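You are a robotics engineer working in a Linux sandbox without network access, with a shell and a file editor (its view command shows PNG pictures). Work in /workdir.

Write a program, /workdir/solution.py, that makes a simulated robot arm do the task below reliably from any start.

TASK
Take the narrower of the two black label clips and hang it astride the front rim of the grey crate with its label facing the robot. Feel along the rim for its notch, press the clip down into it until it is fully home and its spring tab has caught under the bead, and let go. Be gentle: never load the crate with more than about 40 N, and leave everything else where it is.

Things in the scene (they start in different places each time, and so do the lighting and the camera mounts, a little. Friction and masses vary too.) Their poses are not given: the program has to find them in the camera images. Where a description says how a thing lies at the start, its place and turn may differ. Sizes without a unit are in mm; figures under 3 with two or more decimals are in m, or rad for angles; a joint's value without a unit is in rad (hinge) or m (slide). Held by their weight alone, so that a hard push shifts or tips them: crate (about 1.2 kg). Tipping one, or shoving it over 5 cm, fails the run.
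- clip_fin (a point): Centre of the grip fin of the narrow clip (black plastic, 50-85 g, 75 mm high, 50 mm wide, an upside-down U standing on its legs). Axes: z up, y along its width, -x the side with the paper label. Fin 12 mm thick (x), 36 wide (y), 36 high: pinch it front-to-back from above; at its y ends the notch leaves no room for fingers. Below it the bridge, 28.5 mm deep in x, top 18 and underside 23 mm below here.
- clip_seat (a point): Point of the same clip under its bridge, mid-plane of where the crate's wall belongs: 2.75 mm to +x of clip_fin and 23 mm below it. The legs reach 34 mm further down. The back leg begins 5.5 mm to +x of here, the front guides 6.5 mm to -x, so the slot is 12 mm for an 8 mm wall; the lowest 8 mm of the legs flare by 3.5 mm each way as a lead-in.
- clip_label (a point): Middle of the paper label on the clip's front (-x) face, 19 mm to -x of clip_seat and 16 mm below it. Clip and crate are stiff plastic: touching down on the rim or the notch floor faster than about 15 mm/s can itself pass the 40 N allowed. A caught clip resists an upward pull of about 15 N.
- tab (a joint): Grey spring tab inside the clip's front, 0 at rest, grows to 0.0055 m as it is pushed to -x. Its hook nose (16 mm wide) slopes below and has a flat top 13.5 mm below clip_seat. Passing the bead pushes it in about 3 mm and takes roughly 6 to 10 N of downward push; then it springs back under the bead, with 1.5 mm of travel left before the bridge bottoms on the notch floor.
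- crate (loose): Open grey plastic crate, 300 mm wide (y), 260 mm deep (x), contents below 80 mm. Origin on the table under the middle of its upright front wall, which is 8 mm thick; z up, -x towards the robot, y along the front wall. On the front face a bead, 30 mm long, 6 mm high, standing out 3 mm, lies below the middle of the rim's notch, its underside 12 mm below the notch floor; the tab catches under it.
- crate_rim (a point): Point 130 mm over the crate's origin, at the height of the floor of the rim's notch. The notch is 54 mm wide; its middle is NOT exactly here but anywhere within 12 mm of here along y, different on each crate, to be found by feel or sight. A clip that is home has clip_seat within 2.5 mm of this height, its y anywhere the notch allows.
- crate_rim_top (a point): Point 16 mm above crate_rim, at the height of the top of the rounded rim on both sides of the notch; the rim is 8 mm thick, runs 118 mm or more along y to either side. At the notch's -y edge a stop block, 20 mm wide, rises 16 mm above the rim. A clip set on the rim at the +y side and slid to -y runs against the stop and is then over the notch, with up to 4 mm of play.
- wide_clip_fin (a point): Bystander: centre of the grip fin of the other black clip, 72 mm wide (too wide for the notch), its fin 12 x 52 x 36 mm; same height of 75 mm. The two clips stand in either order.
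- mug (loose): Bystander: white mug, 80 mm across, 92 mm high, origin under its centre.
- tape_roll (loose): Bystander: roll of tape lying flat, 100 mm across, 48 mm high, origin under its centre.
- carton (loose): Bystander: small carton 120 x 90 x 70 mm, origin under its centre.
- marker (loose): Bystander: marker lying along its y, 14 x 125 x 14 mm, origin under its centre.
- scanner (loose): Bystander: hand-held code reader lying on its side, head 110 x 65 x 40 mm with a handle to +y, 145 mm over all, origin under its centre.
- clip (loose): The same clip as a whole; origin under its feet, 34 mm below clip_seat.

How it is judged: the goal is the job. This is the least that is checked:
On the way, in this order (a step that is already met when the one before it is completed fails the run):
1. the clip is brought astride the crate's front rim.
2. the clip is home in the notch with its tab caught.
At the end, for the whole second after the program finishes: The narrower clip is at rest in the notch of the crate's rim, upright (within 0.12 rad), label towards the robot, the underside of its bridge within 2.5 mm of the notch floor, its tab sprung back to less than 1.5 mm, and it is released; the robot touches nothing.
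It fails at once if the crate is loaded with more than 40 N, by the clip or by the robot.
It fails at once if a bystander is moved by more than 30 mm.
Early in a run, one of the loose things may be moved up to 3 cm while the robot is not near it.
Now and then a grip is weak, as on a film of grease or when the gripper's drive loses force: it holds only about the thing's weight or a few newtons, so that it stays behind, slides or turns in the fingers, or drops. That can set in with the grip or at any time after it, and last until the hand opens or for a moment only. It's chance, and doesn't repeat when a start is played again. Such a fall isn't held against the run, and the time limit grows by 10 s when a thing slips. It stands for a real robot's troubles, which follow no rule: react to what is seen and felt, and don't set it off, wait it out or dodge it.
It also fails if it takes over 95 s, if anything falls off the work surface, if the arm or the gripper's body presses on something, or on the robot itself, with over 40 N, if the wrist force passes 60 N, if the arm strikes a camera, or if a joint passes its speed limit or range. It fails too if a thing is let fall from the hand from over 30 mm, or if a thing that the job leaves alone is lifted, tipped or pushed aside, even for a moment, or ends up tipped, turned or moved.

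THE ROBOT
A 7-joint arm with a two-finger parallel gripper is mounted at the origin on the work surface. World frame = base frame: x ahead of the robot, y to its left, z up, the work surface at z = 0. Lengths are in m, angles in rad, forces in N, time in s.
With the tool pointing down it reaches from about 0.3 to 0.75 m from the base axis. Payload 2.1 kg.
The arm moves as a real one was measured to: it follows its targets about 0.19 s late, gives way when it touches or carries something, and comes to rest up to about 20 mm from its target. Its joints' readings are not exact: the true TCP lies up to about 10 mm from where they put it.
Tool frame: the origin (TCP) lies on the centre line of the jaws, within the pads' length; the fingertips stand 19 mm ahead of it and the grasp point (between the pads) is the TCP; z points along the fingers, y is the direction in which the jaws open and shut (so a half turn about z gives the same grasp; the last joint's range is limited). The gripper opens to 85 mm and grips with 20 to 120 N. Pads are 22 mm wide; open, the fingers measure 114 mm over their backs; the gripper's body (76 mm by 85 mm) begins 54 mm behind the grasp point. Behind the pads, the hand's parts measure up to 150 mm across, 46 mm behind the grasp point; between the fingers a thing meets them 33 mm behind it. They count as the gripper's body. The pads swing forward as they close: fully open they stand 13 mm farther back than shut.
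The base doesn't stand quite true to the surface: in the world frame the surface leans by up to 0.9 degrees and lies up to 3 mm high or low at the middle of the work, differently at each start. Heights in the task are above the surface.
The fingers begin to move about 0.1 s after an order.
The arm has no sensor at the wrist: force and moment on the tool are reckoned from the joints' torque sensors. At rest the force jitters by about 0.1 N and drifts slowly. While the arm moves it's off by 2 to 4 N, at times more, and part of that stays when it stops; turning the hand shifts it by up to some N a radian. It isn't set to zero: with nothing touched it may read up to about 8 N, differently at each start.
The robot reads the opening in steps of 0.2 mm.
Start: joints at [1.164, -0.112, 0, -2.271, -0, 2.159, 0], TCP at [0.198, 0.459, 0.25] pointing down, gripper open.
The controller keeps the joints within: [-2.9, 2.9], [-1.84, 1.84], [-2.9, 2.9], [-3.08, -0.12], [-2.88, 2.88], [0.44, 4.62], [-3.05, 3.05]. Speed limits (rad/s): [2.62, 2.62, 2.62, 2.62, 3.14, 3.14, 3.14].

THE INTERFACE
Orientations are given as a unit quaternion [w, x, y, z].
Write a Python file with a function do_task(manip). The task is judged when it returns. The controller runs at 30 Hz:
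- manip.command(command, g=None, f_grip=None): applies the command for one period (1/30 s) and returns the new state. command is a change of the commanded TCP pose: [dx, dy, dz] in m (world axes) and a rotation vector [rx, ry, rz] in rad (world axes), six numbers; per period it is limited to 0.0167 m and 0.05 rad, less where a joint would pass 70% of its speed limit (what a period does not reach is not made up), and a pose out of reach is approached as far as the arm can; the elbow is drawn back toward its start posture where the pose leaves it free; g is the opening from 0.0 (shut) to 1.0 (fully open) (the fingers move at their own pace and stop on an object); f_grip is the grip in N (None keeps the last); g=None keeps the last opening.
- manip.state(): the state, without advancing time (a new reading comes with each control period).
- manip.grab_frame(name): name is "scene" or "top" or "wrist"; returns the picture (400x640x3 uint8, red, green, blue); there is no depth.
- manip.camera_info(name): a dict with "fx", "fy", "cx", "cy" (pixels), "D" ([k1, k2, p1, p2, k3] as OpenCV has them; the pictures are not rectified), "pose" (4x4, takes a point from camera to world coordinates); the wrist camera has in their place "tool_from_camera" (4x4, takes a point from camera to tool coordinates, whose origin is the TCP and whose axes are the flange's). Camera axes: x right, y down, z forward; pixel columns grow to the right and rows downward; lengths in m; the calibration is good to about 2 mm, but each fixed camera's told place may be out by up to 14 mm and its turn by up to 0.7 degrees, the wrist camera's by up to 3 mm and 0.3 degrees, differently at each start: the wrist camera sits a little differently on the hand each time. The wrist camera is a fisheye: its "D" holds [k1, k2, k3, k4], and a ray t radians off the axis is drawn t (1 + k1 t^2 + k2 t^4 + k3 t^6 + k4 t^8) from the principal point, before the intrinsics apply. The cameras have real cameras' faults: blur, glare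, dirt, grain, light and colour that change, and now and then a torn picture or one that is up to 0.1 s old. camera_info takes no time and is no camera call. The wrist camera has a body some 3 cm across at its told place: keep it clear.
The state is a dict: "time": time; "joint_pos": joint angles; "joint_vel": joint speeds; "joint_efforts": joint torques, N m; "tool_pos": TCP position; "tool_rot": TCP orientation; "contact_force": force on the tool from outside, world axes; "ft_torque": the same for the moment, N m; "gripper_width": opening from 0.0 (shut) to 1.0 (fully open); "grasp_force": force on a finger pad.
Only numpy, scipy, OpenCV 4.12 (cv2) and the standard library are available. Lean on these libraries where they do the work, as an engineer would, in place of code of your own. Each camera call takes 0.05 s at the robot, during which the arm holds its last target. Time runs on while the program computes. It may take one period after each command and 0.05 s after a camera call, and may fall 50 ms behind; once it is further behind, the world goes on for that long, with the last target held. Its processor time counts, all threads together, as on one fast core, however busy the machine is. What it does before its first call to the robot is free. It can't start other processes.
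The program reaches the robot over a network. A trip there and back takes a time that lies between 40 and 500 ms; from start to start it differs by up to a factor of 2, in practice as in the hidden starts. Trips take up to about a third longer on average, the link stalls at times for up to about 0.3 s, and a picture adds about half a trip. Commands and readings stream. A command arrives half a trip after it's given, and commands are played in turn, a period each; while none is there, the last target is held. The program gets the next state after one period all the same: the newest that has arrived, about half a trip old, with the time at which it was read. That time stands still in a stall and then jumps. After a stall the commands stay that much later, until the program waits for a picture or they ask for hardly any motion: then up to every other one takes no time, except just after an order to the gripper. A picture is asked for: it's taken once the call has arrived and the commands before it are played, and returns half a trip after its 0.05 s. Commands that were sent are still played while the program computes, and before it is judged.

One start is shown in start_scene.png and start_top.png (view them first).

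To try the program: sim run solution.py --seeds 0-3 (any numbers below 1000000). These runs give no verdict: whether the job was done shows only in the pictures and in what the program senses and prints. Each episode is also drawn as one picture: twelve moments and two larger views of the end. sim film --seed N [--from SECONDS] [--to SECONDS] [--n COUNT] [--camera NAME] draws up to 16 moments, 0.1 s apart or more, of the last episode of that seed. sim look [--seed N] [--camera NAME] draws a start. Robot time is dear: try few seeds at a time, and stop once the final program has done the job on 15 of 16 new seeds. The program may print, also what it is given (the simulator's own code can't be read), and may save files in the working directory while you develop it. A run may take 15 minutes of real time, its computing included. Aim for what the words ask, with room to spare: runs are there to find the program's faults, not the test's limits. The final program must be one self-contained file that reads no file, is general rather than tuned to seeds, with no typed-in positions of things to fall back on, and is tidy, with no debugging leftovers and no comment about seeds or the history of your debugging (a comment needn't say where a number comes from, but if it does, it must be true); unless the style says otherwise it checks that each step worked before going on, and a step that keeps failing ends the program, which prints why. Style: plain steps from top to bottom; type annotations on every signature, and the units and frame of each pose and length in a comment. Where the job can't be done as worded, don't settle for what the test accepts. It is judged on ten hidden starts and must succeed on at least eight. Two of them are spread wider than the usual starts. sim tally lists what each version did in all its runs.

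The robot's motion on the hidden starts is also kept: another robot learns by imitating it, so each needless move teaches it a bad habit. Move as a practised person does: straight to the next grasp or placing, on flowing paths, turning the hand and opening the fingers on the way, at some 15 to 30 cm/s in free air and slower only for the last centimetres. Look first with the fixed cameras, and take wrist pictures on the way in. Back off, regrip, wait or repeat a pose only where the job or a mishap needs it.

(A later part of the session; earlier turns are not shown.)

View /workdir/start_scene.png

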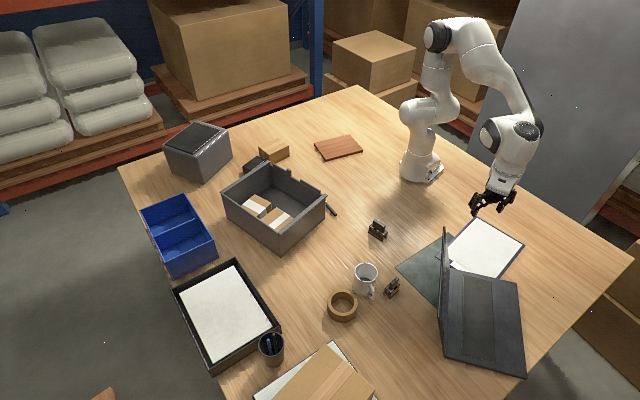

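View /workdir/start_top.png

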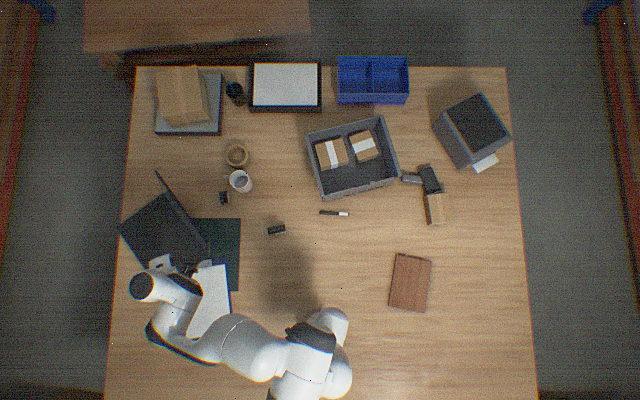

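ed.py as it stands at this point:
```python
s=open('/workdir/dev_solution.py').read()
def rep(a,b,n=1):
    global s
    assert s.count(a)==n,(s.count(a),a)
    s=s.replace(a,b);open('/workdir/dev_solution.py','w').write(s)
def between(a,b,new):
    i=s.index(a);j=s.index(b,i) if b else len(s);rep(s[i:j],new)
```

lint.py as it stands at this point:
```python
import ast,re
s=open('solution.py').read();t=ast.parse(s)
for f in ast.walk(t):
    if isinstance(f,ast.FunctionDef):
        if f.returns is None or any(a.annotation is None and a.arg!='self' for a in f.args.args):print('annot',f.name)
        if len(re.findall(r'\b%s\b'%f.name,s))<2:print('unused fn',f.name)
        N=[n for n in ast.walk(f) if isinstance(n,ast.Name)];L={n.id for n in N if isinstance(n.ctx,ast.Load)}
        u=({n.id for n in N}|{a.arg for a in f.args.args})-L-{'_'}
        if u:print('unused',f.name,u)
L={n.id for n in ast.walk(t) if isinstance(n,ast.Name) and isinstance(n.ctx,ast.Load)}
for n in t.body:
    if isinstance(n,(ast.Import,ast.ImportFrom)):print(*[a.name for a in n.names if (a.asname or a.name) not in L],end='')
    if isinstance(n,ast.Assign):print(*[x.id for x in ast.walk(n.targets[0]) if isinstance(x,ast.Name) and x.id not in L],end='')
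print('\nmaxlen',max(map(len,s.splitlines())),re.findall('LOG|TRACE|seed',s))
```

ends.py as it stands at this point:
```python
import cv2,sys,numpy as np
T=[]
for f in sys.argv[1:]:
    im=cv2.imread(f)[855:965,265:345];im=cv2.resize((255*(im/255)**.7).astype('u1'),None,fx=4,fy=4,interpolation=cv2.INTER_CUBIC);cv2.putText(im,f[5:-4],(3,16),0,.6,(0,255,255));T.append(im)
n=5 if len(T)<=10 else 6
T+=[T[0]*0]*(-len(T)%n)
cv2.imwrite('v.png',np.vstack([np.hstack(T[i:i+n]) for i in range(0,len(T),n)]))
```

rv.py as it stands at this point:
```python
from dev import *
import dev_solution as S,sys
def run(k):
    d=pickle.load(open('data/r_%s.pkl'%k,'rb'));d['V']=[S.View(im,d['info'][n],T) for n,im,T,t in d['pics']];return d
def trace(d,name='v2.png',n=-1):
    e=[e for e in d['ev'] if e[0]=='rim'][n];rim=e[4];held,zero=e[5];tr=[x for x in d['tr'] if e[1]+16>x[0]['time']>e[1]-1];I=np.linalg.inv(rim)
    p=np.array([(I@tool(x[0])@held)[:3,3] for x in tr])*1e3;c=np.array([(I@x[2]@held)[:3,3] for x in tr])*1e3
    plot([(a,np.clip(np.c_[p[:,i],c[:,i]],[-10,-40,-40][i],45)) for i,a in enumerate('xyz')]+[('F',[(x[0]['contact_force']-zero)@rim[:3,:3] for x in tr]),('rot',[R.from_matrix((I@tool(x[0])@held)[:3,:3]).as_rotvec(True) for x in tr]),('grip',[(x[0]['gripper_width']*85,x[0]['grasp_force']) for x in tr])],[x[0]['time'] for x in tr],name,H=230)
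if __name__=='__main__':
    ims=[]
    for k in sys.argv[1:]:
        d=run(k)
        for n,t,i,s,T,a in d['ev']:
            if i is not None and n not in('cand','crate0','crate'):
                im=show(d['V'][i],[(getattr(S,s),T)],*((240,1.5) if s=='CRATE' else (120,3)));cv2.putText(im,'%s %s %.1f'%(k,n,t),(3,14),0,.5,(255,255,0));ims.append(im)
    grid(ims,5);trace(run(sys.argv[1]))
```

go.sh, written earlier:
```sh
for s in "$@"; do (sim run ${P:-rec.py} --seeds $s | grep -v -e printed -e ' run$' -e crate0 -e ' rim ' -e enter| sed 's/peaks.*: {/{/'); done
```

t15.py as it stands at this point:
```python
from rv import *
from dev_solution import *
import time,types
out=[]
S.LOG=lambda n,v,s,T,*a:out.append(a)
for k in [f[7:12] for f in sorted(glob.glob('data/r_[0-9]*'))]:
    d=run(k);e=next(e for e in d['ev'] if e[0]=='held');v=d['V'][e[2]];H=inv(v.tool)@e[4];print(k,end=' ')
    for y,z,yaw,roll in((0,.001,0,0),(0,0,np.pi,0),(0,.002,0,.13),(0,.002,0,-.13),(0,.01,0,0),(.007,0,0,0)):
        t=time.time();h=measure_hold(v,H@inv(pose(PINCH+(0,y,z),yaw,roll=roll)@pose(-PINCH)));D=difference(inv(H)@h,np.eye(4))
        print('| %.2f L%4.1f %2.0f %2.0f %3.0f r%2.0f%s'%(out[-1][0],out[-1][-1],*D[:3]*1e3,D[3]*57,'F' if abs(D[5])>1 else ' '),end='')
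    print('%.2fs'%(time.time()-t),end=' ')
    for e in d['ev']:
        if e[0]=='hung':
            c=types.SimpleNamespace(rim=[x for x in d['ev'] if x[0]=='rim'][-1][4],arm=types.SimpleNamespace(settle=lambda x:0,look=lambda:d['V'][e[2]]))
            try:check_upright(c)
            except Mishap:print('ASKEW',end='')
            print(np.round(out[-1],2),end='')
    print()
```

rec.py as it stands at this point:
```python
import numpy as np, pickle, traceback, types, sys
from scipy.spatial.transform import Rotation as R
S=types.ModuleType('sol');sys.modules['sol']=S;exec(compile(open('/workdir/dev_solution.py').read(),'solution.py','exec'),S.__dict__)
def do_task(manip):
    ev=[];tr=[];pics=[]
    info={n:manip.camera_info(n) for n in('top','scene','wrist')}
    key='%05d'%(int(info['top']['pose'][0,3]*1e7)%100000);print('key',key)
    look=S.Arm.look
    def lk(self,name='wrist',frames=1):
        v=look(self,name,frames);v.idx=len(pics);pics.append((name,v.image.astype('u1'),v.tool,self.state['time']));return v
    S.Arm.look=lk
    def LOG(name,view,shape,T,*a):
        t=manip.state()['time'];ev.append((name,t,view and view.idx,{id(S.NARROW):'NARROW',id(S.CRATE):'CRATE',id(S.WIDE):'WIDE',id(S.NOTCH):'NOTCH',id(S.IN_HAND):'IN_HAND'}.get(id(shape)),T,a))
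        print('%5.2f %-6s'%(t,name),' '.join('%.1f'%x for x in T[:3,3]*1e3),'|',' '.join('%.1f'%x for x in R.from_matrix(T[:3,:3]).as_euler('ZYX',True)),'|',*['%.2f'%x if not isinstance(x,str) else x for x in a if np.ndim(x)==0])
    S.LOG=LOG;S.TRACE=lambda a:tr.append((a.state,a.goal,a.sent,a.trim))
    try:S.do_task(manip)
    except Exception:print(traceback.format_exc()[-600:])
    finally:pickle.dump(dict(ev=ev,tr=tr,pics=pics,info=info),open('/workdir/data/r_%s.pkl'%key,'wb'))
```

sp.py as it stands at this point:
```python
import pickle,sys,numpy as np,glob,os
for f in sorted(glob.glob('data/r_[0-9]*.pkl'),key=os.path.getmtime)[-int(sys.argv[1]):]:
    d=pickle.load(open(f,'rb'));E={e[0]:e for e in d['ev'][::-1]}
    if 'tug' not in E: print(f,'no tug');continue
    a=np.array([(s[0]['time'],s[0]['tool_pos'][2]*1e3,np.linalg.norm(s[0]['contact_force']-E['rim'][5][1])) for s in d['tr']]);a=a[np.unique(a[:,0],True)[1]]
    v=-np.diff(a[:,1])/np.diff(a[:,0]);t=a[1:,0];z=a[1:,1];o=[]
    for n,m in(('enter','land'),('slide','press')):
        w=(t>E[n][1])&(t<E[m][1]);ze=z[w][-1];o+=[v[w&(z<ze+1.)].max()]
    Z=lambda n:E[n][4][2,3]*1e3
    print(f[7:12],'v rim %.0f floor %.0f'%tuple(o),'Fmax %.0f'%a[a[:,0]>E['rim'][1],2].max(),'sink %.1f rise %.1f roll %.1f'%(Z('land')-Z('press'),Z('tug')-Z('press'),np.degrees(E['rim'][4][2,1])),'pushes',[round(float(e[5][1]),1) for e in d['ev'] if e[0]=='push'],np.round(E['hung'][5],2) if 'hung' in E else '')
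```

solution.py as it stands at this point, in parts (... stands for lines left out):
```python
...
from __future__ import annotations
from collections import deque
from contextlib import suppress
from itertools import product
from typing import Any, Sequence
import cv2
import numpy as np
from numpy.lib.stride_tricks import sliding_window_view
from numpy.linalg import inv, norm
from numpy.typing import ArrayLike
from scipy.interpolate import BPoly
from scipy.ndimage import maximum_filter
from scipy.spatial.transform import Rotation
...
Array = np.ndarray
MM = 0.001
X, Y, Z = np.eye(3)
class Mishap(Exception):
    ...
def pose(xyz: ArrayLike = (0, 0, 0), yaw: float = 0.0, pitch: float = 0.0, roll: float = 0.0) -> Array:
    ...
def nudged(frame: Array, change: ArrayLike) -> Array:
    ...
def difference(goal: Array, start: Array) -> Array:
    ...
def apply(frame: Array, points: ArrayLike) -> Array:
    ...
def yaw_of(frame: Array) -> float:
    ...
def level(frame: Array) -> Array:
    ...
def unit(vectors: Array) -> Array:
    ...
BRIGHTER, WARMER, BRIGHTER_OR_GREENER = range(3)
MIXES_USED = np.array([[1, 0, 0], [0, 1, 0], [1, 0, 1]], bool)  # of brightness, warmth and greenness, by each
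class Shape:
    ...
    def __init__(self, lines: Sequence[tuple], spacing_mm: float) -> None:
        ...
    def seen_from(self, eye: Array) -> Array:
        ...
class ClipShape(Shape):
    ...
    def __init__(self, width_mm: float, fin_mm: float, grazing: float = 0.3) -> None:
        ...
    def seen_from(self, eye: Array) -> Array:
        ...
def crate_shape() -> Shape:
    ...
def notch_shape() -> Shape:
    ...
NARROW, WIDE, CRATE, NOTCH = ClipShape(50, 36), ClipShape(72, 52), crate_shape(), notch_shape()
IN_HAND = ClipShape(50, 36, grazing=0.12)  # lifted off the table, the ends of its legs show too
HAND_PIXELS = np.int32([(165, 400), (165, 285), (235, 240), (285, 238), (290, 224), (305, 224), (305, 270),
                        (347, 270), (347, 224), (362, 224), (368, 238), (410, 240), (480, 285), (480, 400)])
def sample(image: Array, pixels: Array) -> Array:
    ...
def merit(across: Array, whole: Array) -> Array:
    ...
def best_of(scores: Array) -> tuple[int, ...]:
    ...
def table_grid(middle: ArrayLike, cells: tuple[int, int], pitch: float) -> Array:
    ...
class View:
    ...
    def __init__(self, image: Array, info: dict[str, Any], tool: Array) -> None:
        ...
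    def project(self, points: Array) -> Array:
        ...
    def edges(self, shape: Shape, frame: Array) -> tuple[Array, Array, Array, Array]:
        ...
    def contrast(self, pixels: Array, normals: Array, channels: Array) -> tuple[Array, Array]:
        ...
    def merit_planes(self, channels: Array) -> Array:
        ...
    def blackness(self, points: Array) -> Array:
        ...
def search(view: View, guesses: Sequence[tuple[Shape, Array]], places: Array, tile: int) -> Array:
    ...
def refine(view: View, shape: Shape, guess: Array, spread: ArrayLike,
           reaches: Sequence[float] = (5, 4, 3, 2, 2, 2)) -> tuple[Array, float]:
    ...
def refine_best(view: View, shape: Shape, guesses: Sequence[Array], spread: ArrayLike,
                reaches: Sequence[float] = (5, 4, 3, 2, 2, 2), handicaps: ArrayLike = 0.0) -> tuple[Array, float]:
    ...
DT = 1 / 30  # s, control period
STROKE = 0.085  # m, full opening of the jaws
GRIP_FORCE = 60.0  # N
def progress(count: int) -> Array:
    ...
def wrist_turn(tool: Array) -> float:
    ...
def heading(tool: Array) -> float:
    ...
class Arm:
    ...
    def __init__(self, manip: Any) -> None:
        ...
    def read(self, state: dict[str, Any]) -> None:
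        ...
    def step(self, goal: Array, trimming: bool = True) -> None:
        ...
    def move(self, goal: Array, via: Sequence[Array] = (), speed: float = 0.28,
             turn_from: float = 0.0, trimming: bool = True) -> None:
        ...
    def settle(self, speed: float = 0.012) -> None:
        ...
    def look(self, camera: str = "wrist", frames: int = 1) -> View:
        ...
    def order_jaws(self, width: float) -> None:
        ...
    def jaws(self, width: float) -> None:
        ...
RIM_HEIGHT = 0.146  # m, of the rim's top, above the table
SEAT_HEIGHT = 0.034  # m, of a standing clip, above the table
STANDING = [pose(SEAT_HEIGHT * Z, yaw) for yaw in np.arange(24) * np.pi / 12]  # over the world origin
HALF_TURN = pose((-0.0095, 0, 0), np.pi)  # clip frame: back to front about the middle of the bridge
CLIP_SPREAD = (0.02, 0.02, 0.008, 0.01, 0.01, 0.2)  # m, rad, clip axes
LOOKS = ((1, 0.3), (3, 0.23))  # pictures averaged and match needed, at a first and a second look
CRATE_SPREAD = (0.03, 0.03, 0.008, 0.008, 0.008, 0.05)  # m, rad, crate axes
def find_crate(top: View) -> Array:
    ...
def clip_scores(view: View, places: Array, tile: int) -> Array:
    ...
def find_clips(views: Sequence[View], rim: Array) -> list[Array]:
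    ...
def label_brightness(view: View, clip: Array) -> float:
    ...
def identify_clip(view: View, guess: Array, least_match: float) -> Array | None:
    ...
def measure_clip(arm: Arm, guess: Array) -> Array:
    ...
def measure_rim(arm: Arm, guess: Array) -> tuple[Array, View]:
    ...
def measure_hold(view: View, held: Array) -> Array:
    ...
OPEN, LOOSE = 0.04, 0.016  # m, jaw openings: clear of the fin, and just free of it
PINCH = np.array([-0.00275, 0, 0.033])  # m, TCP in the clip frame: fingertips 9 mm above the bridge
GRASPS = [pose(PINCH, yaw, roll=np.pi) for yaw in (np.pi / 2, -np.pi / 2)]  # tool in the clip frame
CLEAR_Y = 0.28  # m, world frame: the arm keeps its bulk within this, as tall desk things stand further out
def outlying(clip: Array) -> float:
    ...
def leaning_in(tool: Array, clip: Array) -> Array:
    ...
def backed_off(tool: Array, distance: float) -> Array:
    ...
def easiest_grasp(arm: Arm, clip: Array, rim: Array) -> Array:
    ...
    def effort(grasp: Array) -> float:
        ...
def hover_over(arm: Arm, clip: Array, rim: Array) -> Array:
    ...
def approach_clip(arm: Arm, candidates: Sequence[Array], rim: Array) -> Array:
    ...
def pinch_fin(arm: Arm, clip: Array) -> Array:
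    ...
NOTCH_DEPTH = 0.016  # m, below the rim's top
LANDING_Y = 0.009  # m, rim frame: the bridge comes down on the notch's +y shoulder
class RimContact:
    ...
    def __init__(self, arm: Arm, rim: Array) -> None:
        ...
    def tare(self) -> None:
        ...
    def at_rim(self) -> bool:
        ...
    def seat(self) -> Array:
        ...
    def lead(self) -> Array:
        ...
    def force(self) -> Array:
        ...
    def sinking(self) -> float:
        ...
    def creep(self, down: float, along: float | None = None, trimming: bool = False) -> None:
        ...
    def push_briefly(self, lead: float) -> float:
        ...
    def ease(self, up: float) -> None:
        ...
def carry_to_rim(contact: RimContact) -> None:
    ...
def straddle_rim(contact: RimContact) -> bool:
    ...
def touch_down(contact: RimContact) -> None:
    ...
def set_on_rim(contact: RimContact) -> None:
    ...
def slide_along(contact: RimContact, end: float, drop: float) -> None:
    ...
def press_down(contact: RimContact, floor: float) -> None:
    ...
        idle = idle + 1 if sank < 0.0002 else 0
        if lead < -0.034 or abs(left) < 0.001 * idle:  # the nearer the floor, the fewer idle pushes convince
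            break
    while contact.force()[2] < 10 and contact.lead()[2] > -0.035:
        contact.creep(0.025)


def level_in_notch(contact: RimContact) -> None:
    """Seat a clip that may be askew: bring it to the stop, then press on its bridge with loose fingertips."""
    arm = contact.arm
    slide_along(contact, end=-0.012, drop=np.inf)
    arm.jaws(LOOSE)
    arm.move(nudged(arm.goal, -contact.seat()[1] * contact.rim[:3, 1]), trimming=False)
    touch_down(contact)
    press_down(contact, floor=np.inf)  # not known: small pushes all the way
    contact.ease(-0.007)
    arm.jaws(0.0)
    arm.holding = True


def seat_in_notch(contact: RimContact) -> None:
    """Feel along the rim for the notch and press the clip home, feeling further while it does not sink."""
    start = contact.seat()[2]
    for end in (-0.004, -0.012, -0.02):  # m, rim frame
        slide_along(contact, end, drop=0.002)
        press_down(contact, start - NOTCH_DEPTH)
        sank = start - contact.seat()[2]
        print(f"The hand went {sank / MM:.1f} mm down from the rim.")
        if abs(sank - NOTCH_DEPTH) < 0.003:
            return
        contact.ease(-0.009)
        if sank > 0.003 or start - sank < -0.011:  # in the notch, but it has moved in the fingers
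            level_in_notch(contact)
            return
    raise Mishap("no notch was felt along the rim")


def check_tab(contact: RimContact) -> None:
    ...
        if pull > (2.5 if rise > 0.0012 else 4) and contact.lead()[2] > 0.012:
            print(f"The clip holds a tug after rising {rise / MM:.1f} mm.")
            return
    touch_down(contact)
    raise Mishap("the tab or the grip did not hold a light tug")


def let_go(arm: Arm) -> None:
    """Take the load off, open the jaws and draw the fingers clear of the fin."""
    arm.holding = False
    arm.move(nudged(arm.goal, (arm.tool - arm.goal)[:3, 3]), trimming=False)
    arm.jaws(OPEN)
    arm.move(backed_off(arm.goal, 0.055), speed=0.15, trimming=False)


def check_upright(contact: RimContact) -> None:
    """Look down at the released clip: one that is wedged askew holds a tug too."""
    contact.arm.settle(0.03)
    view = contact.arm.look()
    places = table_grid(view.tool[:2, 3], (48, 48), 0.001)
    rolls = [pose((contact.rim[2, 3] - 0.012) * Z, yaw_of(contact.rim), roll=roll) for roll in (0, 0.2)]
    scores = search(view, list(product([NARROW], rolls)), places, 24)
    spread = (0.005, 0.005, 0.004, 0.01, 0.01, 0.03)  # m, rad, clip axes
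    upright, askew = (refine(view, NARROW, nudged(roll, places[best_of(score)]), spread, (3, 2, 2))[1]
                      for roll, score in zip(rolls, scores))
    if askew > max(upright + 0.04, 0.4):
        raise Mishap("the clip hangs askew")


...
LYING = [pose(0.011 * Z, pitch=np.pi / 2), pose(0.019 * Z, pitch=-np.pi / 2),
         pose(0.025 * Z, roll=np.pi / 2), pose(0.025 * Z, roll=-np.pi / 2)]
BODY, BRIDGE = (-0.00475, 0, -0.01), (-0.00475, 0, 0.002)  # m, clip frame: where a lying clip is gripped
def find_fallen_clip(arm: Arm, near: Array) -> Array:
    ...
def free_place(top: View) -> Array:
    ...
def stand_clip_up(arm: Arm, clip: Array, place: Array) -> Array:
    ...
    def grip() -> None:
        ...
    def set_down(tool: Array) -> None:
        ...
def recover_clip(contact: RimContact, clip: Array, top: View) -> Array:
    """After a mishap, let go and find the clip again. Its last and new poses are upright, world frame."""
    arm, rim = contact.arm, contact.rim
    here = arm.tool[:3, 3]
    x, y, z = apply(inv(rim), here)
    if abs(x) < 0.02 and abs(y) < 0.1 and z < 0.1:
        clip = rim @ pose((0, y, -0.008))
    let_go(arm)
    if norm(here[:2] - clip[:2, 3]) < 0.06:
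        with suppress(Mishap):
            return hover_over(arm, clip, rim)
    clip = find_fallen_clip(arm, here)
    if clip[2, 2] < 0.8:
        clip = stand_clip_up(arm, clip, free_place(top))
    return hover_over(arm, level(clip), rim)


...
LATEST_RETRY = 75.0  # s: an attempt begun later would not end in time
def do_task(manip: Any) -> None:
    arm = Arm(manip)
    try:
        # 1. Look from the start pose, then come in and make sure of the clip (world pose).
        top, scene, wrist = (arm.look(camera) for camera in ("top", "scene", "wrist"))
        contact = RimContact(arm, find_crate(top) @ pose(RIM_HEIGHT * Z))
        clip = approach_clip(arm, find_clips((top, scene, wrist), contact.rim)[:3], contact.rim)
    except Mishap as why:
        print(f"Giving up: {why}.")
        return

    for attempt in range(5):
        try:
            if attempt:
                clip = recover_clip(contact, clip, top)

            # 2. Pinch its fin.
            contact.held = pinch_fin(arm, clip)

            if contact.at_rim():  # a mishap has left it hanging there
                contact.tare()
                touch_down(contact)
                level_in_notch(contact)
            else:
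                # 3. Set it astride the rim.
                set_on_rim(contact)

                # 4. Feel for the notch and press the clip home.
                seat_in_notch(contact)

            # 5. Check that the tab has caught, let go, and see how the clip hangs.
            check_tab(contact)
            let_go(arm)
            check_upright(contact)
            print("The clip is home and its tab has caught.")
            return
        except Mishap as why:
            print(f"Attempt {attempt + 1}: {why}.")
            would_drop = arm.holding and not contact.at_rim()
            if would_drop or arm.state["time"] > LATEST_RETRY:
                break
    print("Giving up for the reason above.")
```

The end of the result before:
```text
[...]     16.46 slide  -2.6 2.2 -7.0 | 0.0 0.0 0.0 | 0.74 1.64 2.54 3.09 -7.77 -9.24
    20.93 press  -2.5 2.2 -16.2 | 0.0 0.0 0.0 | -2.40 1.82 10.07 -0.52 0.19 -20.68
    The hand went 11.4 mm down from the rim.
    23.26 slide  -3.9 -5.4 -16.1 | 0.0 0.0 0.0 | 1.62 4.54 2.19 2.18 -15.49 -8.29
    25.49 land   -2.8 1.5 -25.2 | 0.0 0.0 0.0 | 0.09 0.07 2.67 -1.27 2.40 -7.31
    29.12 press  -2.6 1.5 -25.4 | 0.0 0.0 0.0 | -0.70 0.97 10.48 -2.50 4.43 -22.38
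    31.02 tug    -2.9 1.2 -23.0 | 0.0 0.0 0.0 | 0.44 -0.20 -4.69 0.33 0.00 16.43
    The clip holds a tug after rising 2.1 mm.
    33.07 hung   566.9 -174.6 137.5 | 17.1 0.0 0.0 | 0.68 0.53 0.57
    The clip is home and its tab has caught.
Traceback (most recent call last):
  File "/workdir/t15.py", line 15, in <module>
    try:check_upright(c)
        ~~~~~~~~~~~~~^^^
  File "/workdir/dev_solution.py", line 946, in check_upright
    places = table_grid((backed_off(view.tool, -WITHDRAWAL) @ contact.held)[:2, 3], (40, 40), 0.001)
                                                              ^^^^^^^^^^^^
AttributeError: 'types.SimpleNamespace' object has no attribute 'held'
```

```bash
cd /workdir; export OPENBLAS_NUM_THREADS=1; python3 - <<'E'
from ed import *
between("def seat_in_notch","def let_go",'''def press_into_notch(contact: RimContact) -> bool:
    """Feel along the rim for the notch and press the clip in; tells whether it sank by the notch's depth."""
    start = contact.seat()[2]
    for end in (-0.004, -0.012, -0.02):  # m, rim frame: feel further while it does not sink
        slide_along(contact, end, drop=0.002)
        press_down(contact, start - NOTCH_DEPTH)
        sank = start - contact.seat()[2]
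        print(f"The hand went {sank / MM:.1f} mm down from the rim.")
        if sank > 0.003 or contact.seat()[2] < -0.011:
            return -0.003 < sank - NOTCH_DEPTH < 0.0015
        contact.ease(-0.009)
    raise Mishap("no notch was felt along the rim")


def tab_has_caught(contact: RimContact) -> bool:
    """Tug lightly. A caught clip rises by the tab's play and stops; a wedged one has no play, a loose one no stop."""
    home = contact.seat()[2]
    contact.ease(0.009)
    for _ in range(75):
        contact.creep(-0.015)
        rise = contact.seat()[2] - home
        taut = contact.force()[2] < -3.5 and contact.lead()[2] > 0.016 and contact.sinking() > -0.002
        if taut or rise > 0.0035:
            break
    LOG("tug", None, None, pose(contact.seat()), *contact.force(), *contact.lead() * 1e3)  #DEV
    print(f"A tug raised it by {rise / MM:.1f} mm.")
    return 0.0012 < rise < 0.0035


''')
rep("""    slide_along(contact, end=-0.012""","""    contact.ease(-0.005)
    touch_down(contact)
    slide_along(contact, end=-0.012""")
between("            if contact.at_rim():  # a","            let_go(arm)\n            check_up",'''            if contact.at_rim():  # a mishap has left it hanging there
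                contact.tare()
                home = False
            else:
                # 3. Set it astride the rim.
                set_on_rim(contact)

                # 4. Feel for the notch, press the clip home and check that the tab has caught.
                home = press_into_notch(contact) and tab_has_caught(contact)

            # 5. If not, the clip has turned in the fingers or hangs askew: level it and check again.
            if not home:
                level_in_notch(contact)
                if not tab_has_caught(contact):
                    touch_down(contact)
                    raise Mishap("the tab has not caught")

            # 6. Let go, and see how the clip hangs.
''')
rep("(0, 0.2, 0.35)]","(0, -0.2, 0.2, 0.35)]")
rep("""    rolls = [pose((contact.rim[2, 3] - 0.012) * Z, yaw_of(contact.rim), roll=roll) for""","""    height = contact.rim[2, 3] - 0.012
    rolls = [pose(height * Z, yaw_of(contact.rim), roll=roll) for""")
E
sed -i "s/c=types.SimpleNamespace(rim/c=types.SimpleNamespace(held=H,rim/; s/,(0,.002,0,.13),(0,.002,0,-.13),(0,.01,0,0),(.007,0,0,0))/)/" t15.py; python3 t15.py; P=swingA.py bash go.sh 204; bash go.sh 209 206; python3 sp.py 2
```

```text
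01404 | 0.41 L 5.7  0  0   1 r 0 | 0.30 L 0.2  0  1   1 r 0 0.05s [0.53 0.47 0.41 0.36]
02014 | 0.49 L 3.7 -0 -2   1 r 0 | 0.34 L 0.3  0 -1   1 r 0 0.05s 
02034 | 0.42 L 2.1  0 -0   0 r 0 | 0.33 L 0.5  0 -0   1 r 0 0.05s 
03141 | 0.38 L 3.4 -1 -9   0 r-0 | 0.29 L 1.1 -9 -0   0 r-0F0.05s 
04449 | 0.49 L 3.9 -0  0   1 r 0 | 0.36 L 0.3  0  1   1 r 0 0.05s [0.46 0.42 0.36 0.31]
13114 | 0.48 L 4.1  0 -0   1 r 0 | 0.35 L 0.2  0 -1   1 r 0 0.05s 
23663 | 0.29 L 2.5  0  0  -0 r-0 | 0.23 L 0.4  0  0   0 r-0 0.05s 
29325 | 0.38 L 5.7 -0  0  -1 r 0 | 0.28 L 0.2 -0  0  -0 r 0 0.05s [0.28 0.22 0.23 0.24]
29936 | 0.49 L 3.0 -0  0   0 r 0 | 0.34 L 0.3 -0  0   1 r 0 0.05s ASKEW[0.37 0.42 0.38 0.38]
30874 | 0.50 L 3.9 -0  0   1 r 0 | 0.39 L 0.2  0  1   2 r 0 0.05s 
35082 | 0.36 L 2.3  0  0  -0 r-0 | 0.30 L 0.5  0 -0   0 r-0 0.05s 
35129 | 0.48 L 5.6  0  0   0 r 0 | 0.34 L 0.2  0  1   1 r 0 0.05s 
37122 | 0.45 L 5.9  0  0   1 r 0 | 0.29 L 0.2 -0  0   2 r 0 0.05s 
42632 | 0.35 L 1.0 -0 -1  -1 r 0 | 0.31 L 1.0 -9 -0   0 r-0F0.05s [0.49 0.49 0.3  0.31]
52021 | 0.13 L 0.6 -0  0  -1 r-0 | 0.14 L 1.6 -6 -0   0 r-0F0.05s 
52969 | 0.40 L 3.1  0  0  -0 r-0 | 0.34 L 0.3  0  0   1 r-0 0.05s 
55825 | 0.43 L 5.0  0 -0  -1 r-0 | 0.34 L 0.2  1  0  -8 r-0 0.05s 
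75577 | 0.29 L 1.3  0 -0   1 r-0 | 0.26 L 0.8 -9 -0   1 r 0F0.05s [0.57 0.46 0.52 0.53]
79504 | 0.31 L 1.3 -0  0  -0 r 0 | 0.29 L 0.6 -10  0   1 r 0F0.05s [0.68 0.43 0.53 0.57]
82404 | 0.47 L 5.4 -0  0  -0 r 0 | 0.32 L 0.2  0 -0   0 r 0 0.06s [0.38 0.41 0.36 0.34]
92490 | 0.54 L 5.5 -0  0   0 r-0 | 0.36 L 0.2  0  0   1 r-0 0.05s [0.51 0.39 0.31 0.28]
92885 | 0.50 L 7.4  0 -0   1 r-0 | 0.34 L 0.1  0 -1   2 r-0 0.06s [0.61 0.53 0.45 0.45]
98428 | 0.47 L 2.3  0 -0   0 r 0 | 0.35 L 0.4  0 -1   1 r 0 0.05s 
99940 | 0.49 L 5.0 -0  1  -0 r 0 | 0.33 L 0.2  0  1   1 r 0 0.05s 
seed 204: ran (35.77 s, 1.58 s of it while the program computed)
  {'wrist_N': 17.89, 'joint_speed': 0.28}
    key 42632
     3.91 spot   392.6 351.7 34.2 | 117.0 0.1 -0.1 | 0.36 wide 0.29
     3.91 label  388.9 338.0 48.8 | 118.7 0.7 -0.1 | 0.44 2.31
     5.33 hover  395.5 351.4 36.0 | 121.5 0.1 0.0 | 0.63
     7.07 grip   -2.4 -5.5 32.8 | -90.2 -4.8 -174.0 | 11.19 59.03
    10.93 notch  605.5 -116.1 150.0 | -8.5 -1.0 -0.2 | 0.57 -11.15
    11.00 held   543.4 -124.4 217.3 | -9.0 0.1 0.1 | 0.36 -0.14 2.64 -0.11 legs 1.55
    16.17 land   0.4 10.1 -1.1 | 0.0 0.0 0.0 | -0.33 0.06 2.59 -0.34 -0.76 -8.85
    17.10 slide  -0.5 3.3 -4.0 | 0.0 0.0 0.0 | -1.02 1.18 1.17 0.62 -6.70 -8.68
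    21.36 press  -1.2 4.0 -17.6 | 0.0 0.0 0.0 | -3.15 0.18 10.30 0.35 -0.62 -23.07
    The hand went 16.5 mm down from the rim.
    22.89 tug    -1.0 4.6 -13.7 | 0.0 0.0 0.0 | -0.89 0.01 -4.16 -2.12 -0.57 20.59
    A tug raised it by 3.9 mm.
    23.79 land   -1.3 4.6 -11.5 | 0.0 0.0 0.0 | -0.33 -0.72 2.53 0.34 0.09 -11.13
    25.12 slide  -1.2 1.4 -17.5 | 0.0 0.0 0.0 | -1.47 4.71 5.91 -0.97 -14.04 -4.98
    26.96 land   -1.2 2.7 -22.1 | 0.0 0.0 0.0 | -0.89 -0.87 2.60 -0.06 -0.41 -9.73
    30.23 press  -0.9 3.0 -22.5 | 0.0 0.0 0.0 | -2.55 -1.34 10.00 -7.06 -0.70 -21.90
    32.23 tug    -0.9 3.5 -20.0 | 0.0 0.0 0.0 | -0.92 0.24 -4.91 -0.31 -0.44 17.49
    A tug raised it by 2.0 mm.
    34.42 hung   605.5 -116.3 138.0 | -8.5 0.0 0.0 | 0.50 0.47 0.41 0.36
    The clip is home and its tab has caught.
seed 209: ran (26.32 s, 1.72 s of it while the program computed)
  {'wrist_N': 13.76, 'joint_speed': 0.37}
    key 52021
     4.22 spot   509.9 368.0 34.1 | 149.4 0.0 0.0 | 0.64 wide 0.42
     4.22 label  509.6 366.2 36.0 | 149.5 0.1 0.1 | 0.31 2.19
     6.01 hover  511.1 363.9 43.6 | 151.8 0.3 0.0 | 0.80
     7.58 grip   -2.4 1.0 34.3 | -90.9 -9.5 -175.1 | 10.85 60.13
    11.74 notch  617.8 -208.9 152.1 | -15.9 -0.4 -0.4 | 0.61 -8.42
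    11.82 held   547.6 -226.2 218.9 | -15.9 -0.3 -0.2 | 0.52 3.37 2.65 -0.06 legs 6.47
    16.32 land   -0.0 9.9 3.7 | 0.0 0.0 0.0 | -0.32 0.23 2.53 0.04 -0.33 -8.95
    17.12 slide  -0.3 3.8 1.1 | 0.0 0.0 0.0 | 0.31 1.33 1.26 0.36 -6.13 -8.27
    21.78 press  -0.6 3.3 -12.4 | 0.0 0.0 0.0 | -2.54 -1.00 10.35 0.32 0.56 -23.58
    The hand went 16.1 mm down from the rim.
    22.92 tug    -0.2 3.3 -10.5 | 0.0 0.0 0.0 | -0.79 -0.39 -4.14 -0.29 -0.02 16.51
    A tug raised it by 2.0 mm.
    25.00 hung   616.6 -208.1 140.1 | -15.9 0.0 0.0 | 0.56 0.53 0.50 0.45
    The clip is home and its tab has caught.
seed 206: ran (36.25 s, 1.48 s of it while the program computed)
  {'wrist_N': 17.16, 'joint_speed': 0.5}
    key 98072
     4.23 spot   463.6 211.6 33.9 | -71.3 -0.1 0.1 | 0.61 wide 0.28
     4.23 label  462.2 221.5 27.7 | 106.5 0.3 -0.5 | 0.48 1.01
     5.61 hover  468.2 215.3 31.7 | -72.0 -0.1 0.1 | 0.71
     7.28 grip   -2.0 -2.1 31.1 | 90.0 0.1 180.0 | 11.02 59.93
    10.25 notch  612.9 -36.7 148.2 | -4.9 -1.5 -0.1 | 0.53 10.48
    10.33 held   540.0 0.4 218.9 | -6.8 -0.2 0.4 | 0.41 -1.55 1.32 -0.83 legs 4.67
    15.47 land   -1.9 10.8 -2.0 | 0.0 0.0 0.0 | -1.94 -0.27 2.71 1.79 -1.24 -9.87
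    16.90 slide  -2.3 2.4 -4.1 | 0.0 0.0 0.0 | -1.45 2.91 1.54 -2.75 -10.07 -9.55
    20.80 press  -2.2 2.7 -16.2 | 0.0 0.0 0.0 | -2.79 -1.96 10.05 -0.03 -0.22 -22.88
    The hand went 14.2 mm down from the rim.
    21.90 tug    -1.9 2.7 -15.3 | 0.0 0.0 0.0 | -0.54 -1.96 -3.52 -0.30 -0.87 17.07
    A tug raised it by 0.9 mm.
    23.00 land   -2.1 3.0 -15.8 | 0.0 0.0 0.0 | -0.36 -1.81 2.51 0.14 -0.22 -10.76
    25.50 slide  -0.7 -12.2 -16.1 | 0.0 0.0 0.0 | -1.08 5.27 4.82 -1.65 -14.02 -13.49
    27.57 land   -1.9 1.6 -21.1 | 0.0 0.0 0.0 | -1.75 -0.82 2.59 0.98 0.75 -11.33
    30.90 press  -1.8 1.7 -21.4 | 0.0 0.0 0.0 | -2.39 -0.12 10.29 -5.87 0.59 -23.54
    32.77 tug    -1.2 1.7 -19.0 | 0.0 0.0 0.0 | -0.93 -0.75 -4.84 -0.59 -0.03 16.05
    A tug raised it by 1.9 mm.
    34.92 hung   610.7 -53.9 136.2 | -4.9 0.0 0.0 | 0.47 0.37 0.43 0.44
    The clip is home and its tab has caught.
52021 v rim 9 floor 8 Fmax 14 sink 16.1 rise 2.0 roll -1.4 pushes [1.0, 0.9, 1.0, 3.1, 3.2, 0.2, 0.7, 0.3, 0.0] [0.56 0.53 0.5  0.45]
98072 v rim 8 floor 20 Fmax 22 sink 14.2 rise 0.9 roll -0.6 pushes [1.1, 1.6, 3.3, 2.2, 0.0, 0.1, 0.1, 0.1, -0.1, 0.0, 0.0, 0.0, 0.0, 0.0] [0.47 0.37 0.43 0.44]
```

```bash
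cd /workdir; export OPENBLAS_NUM_THREADS=1; python3 - <<'E'
from ed import *
rep("(0, -0.2, 0.2, 0.35)]","(0, 0.2, 0.35)]")
between("def level_in_notch","    arm.jaws(LOOSE)",'''def level_in_notch(contact: RimContact, in_notch: bool) -> None:
    """Seat a clip that may be askew, by pressing on its bridge with the tips of the loosened fingers."""
    arm = contact.arm
    contact.ease(-0.005)
    if not in_notch:
        touch_down(contact)
        slide_along(contact, end=-0.012, drop=np.inf)
''')
rep("                home = False\n","                in_notch = False\n")
rep("""press the clip home and check that the tab has caught.
                home = press_into_notch(contact) and tab_has_caught(contact)""","""and press the clip home.
                in_notch = press_into_notch(contact)""")
rep("""            # 5. If not, the clip has turned in the fingers or hangs askew: level it and check again.
            if not home:
                level_in_notch(contact)""","""            # 5. Check that the tab has caught. If not, the clip is askew: level it and check again.
            if not (in_notch and tab_has_caught(contact)):
                level_in_notch(contact, in_notch)""")
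E
grep -v '#DEV' dev_solution.py > solution.py; python3 lint.py; sim run solution.py --seeds 300-307 | grep -v -e printed -e drawn | sed 's/peaks.*: {/{/'; python3 ends.py pics/film_*_30[0-7].png
```

View /workdir/v.png

```text
annotations
maxlen 118 []
seed 300: ran (37.83 s, 1.52 s of it while the program computed)
  {'wrist_N': 18.14, 'joint_speed': 0.46}
    The hand went 7.4 mm down from the rim.
    A tug raised it by 2.0 mm.
    The clip is home and its tab has caught.
seed 301: ran (26.94 s, 1.55 s of it while the program computed)
  {'wrist_N': 17.35, 'joint_speed': 0.51}
    The hand went 16.1 mm down from the rim.
    A tug raised it by 2.2 mm.
    The clip is home and its tab has caught.
seed 302: ran (27.92 s, 1.57 s of it while the program computed)
  {'wrist_N': 18.65, 'joint_speed': 0.34}
    The hand went 15.9 mm down from the rim.
    A tug raised it by 2.1 mm.
    The clip is home and its tab has caught.
seed 303: ran (24.76 s, 1.48 s of it while the program computed)
  {'wrist_N': 13.99, 'joint_speed': 0.51}
    The hand went 16.4 mm down from the rim.
    A tug raised it by 1.9 mm.
    The clip is home and its tab has caught.
seed 304: stopped at 6.49 s: the force at the wrist passed 60 N (6.49 s, 1.14 s of it while the program computed)
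  {'wrist_N': 60.21, 'joint_speed': 0.24}
seed 305: ran (25.13 s, 1.49 s of it while the program computed)
  {'wrist_N': 16.07, 'joint_speed': 0.52}
    The hand went 14.9 mm down from the rim.
    A tug raised it by 1.5 mm.
    The clip is home and its tab has caught.
seed 306: ran (26.62 s, 1.43 s of it while the program computed)
  {'wrist_N': 15.19, 'joint_speed': 0.38}
    The hand went 15.6 mm down from the rim.
    A tug raised it by 2.0 mm.
    The clip is home and its tab has caught.
seed 307: ran (25.29 s, 1.64 s of it while the program computed)
  {'wrist_N': 14.87, 'joint_speed': 0.52}
    The hand went 16.4 mm down from the rim.
    A tug raised it by 2.2 mm.
    The clip is home and its tab has caught.
8 run
```

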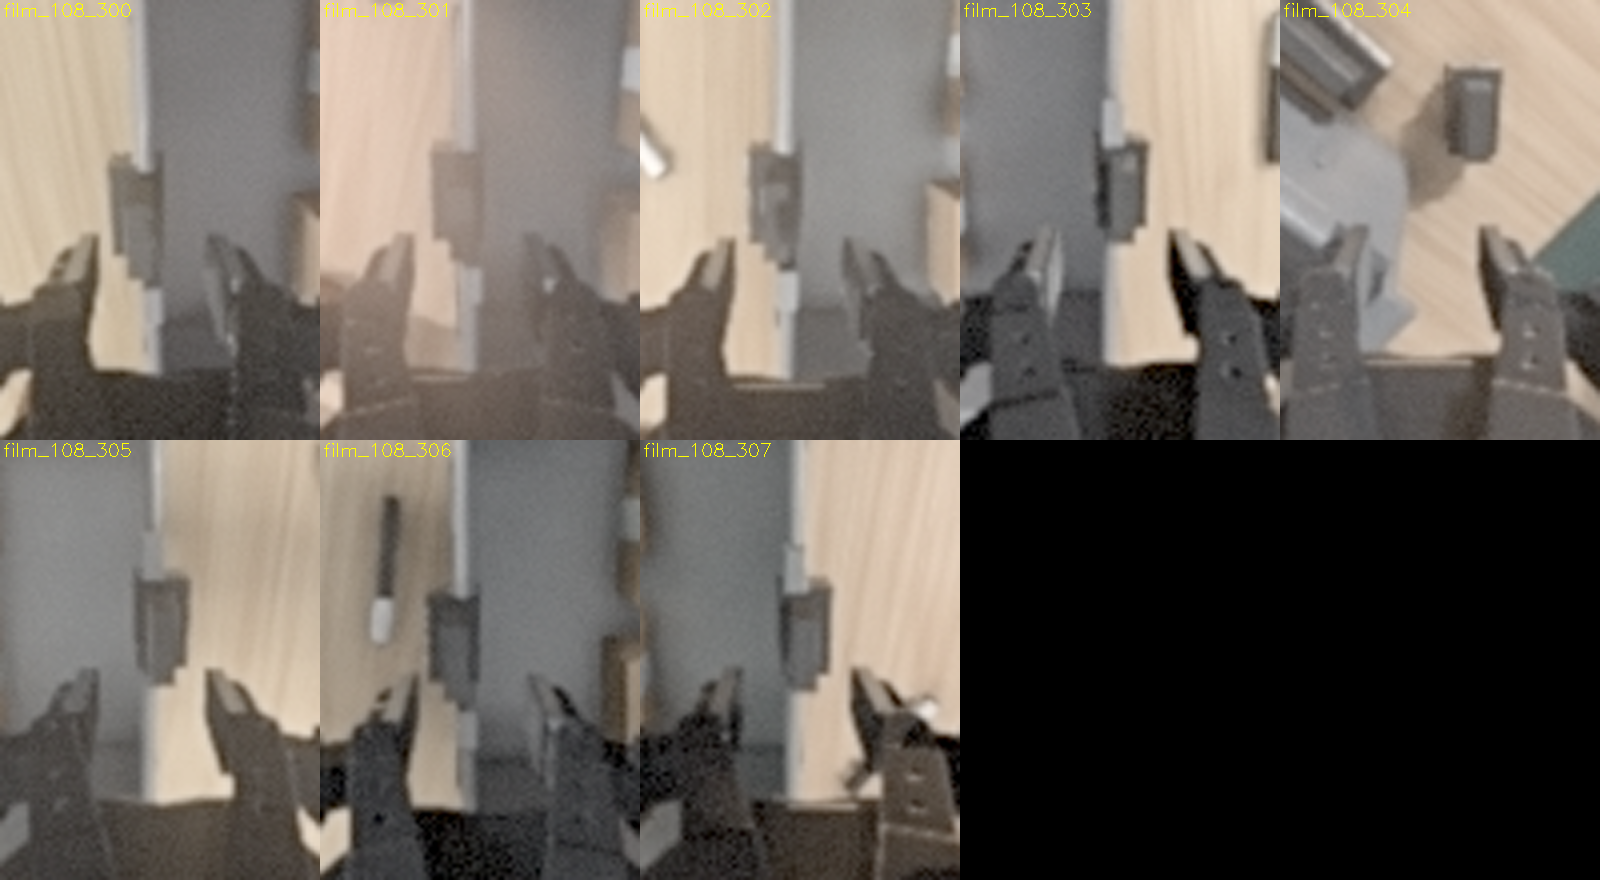

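```bash
cd /workdir; export OPENBLAS_NUM_THREADS=1; python3 - <<'E'
s=open('rec.py').read()
open('tohover.py','w').write(s.replace("    try:S.do_task","""    def g(arm,c):raise RuntimeError('end')
    S.pinch_fin=g
    try:S.do_task""").replace("[-600:]","[-20:]"))
E
sim run tohover.py --seeds 304; python3 - <<'E'
from rv import *
import os
f=max(glob.glob('data/r_[0-9]*.pkl'),key=os.path.getmtime);print(f);d=run(f[7:12]);ims=[]
for n,t,i,s,T,x in d['ev']:
    if n in('cand','spot','hover'):ims.append(show(d['V'][i],[(getattr(S,s),T)],200,3))
grid(ims,3)
E
```

View /workdir/v.png

View /workdir/pics/film_108_304.png

```text
seed 304: ran (7.18 s, 1.17 s of it while the program computed)
  peaks (forces smoothed over 0.04 s; joint_speed as a share of its limit): {'wrist_N': 38.21, 'joint_speed': 0.24}
  printed:
    key 92017
     0.67 crate0 482.2 7.9 2.3 | 4.4 -0.0 0.1 | 0.64
     1.37 cand   378.0 230.0 34.0 | 135.0 0.0 0.0 | 3.86 2.01 1.73
     1.37 cand   418.0 134.0 34.0 | 0.0 0.0 0.0 | 3.39 1.66 1.86
     4.05 spot   378.2 217.3 34.0 | -50.6 -0.2 0.1 | 0.71 wide 0.29
     4.05 label  373.9 223.7 31.0 | 128.4 0.4 -0.1 | 0.45 1.13
     5.84 hover  378.8 220.8 29.9 | -49.9 0.0 -0.1 | 0.74
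    ^
    RuntimeError: end
seed 304 drawn, picture: /workdir/pics/film_109_304.png
1 run
data/r_92017.pkl
```

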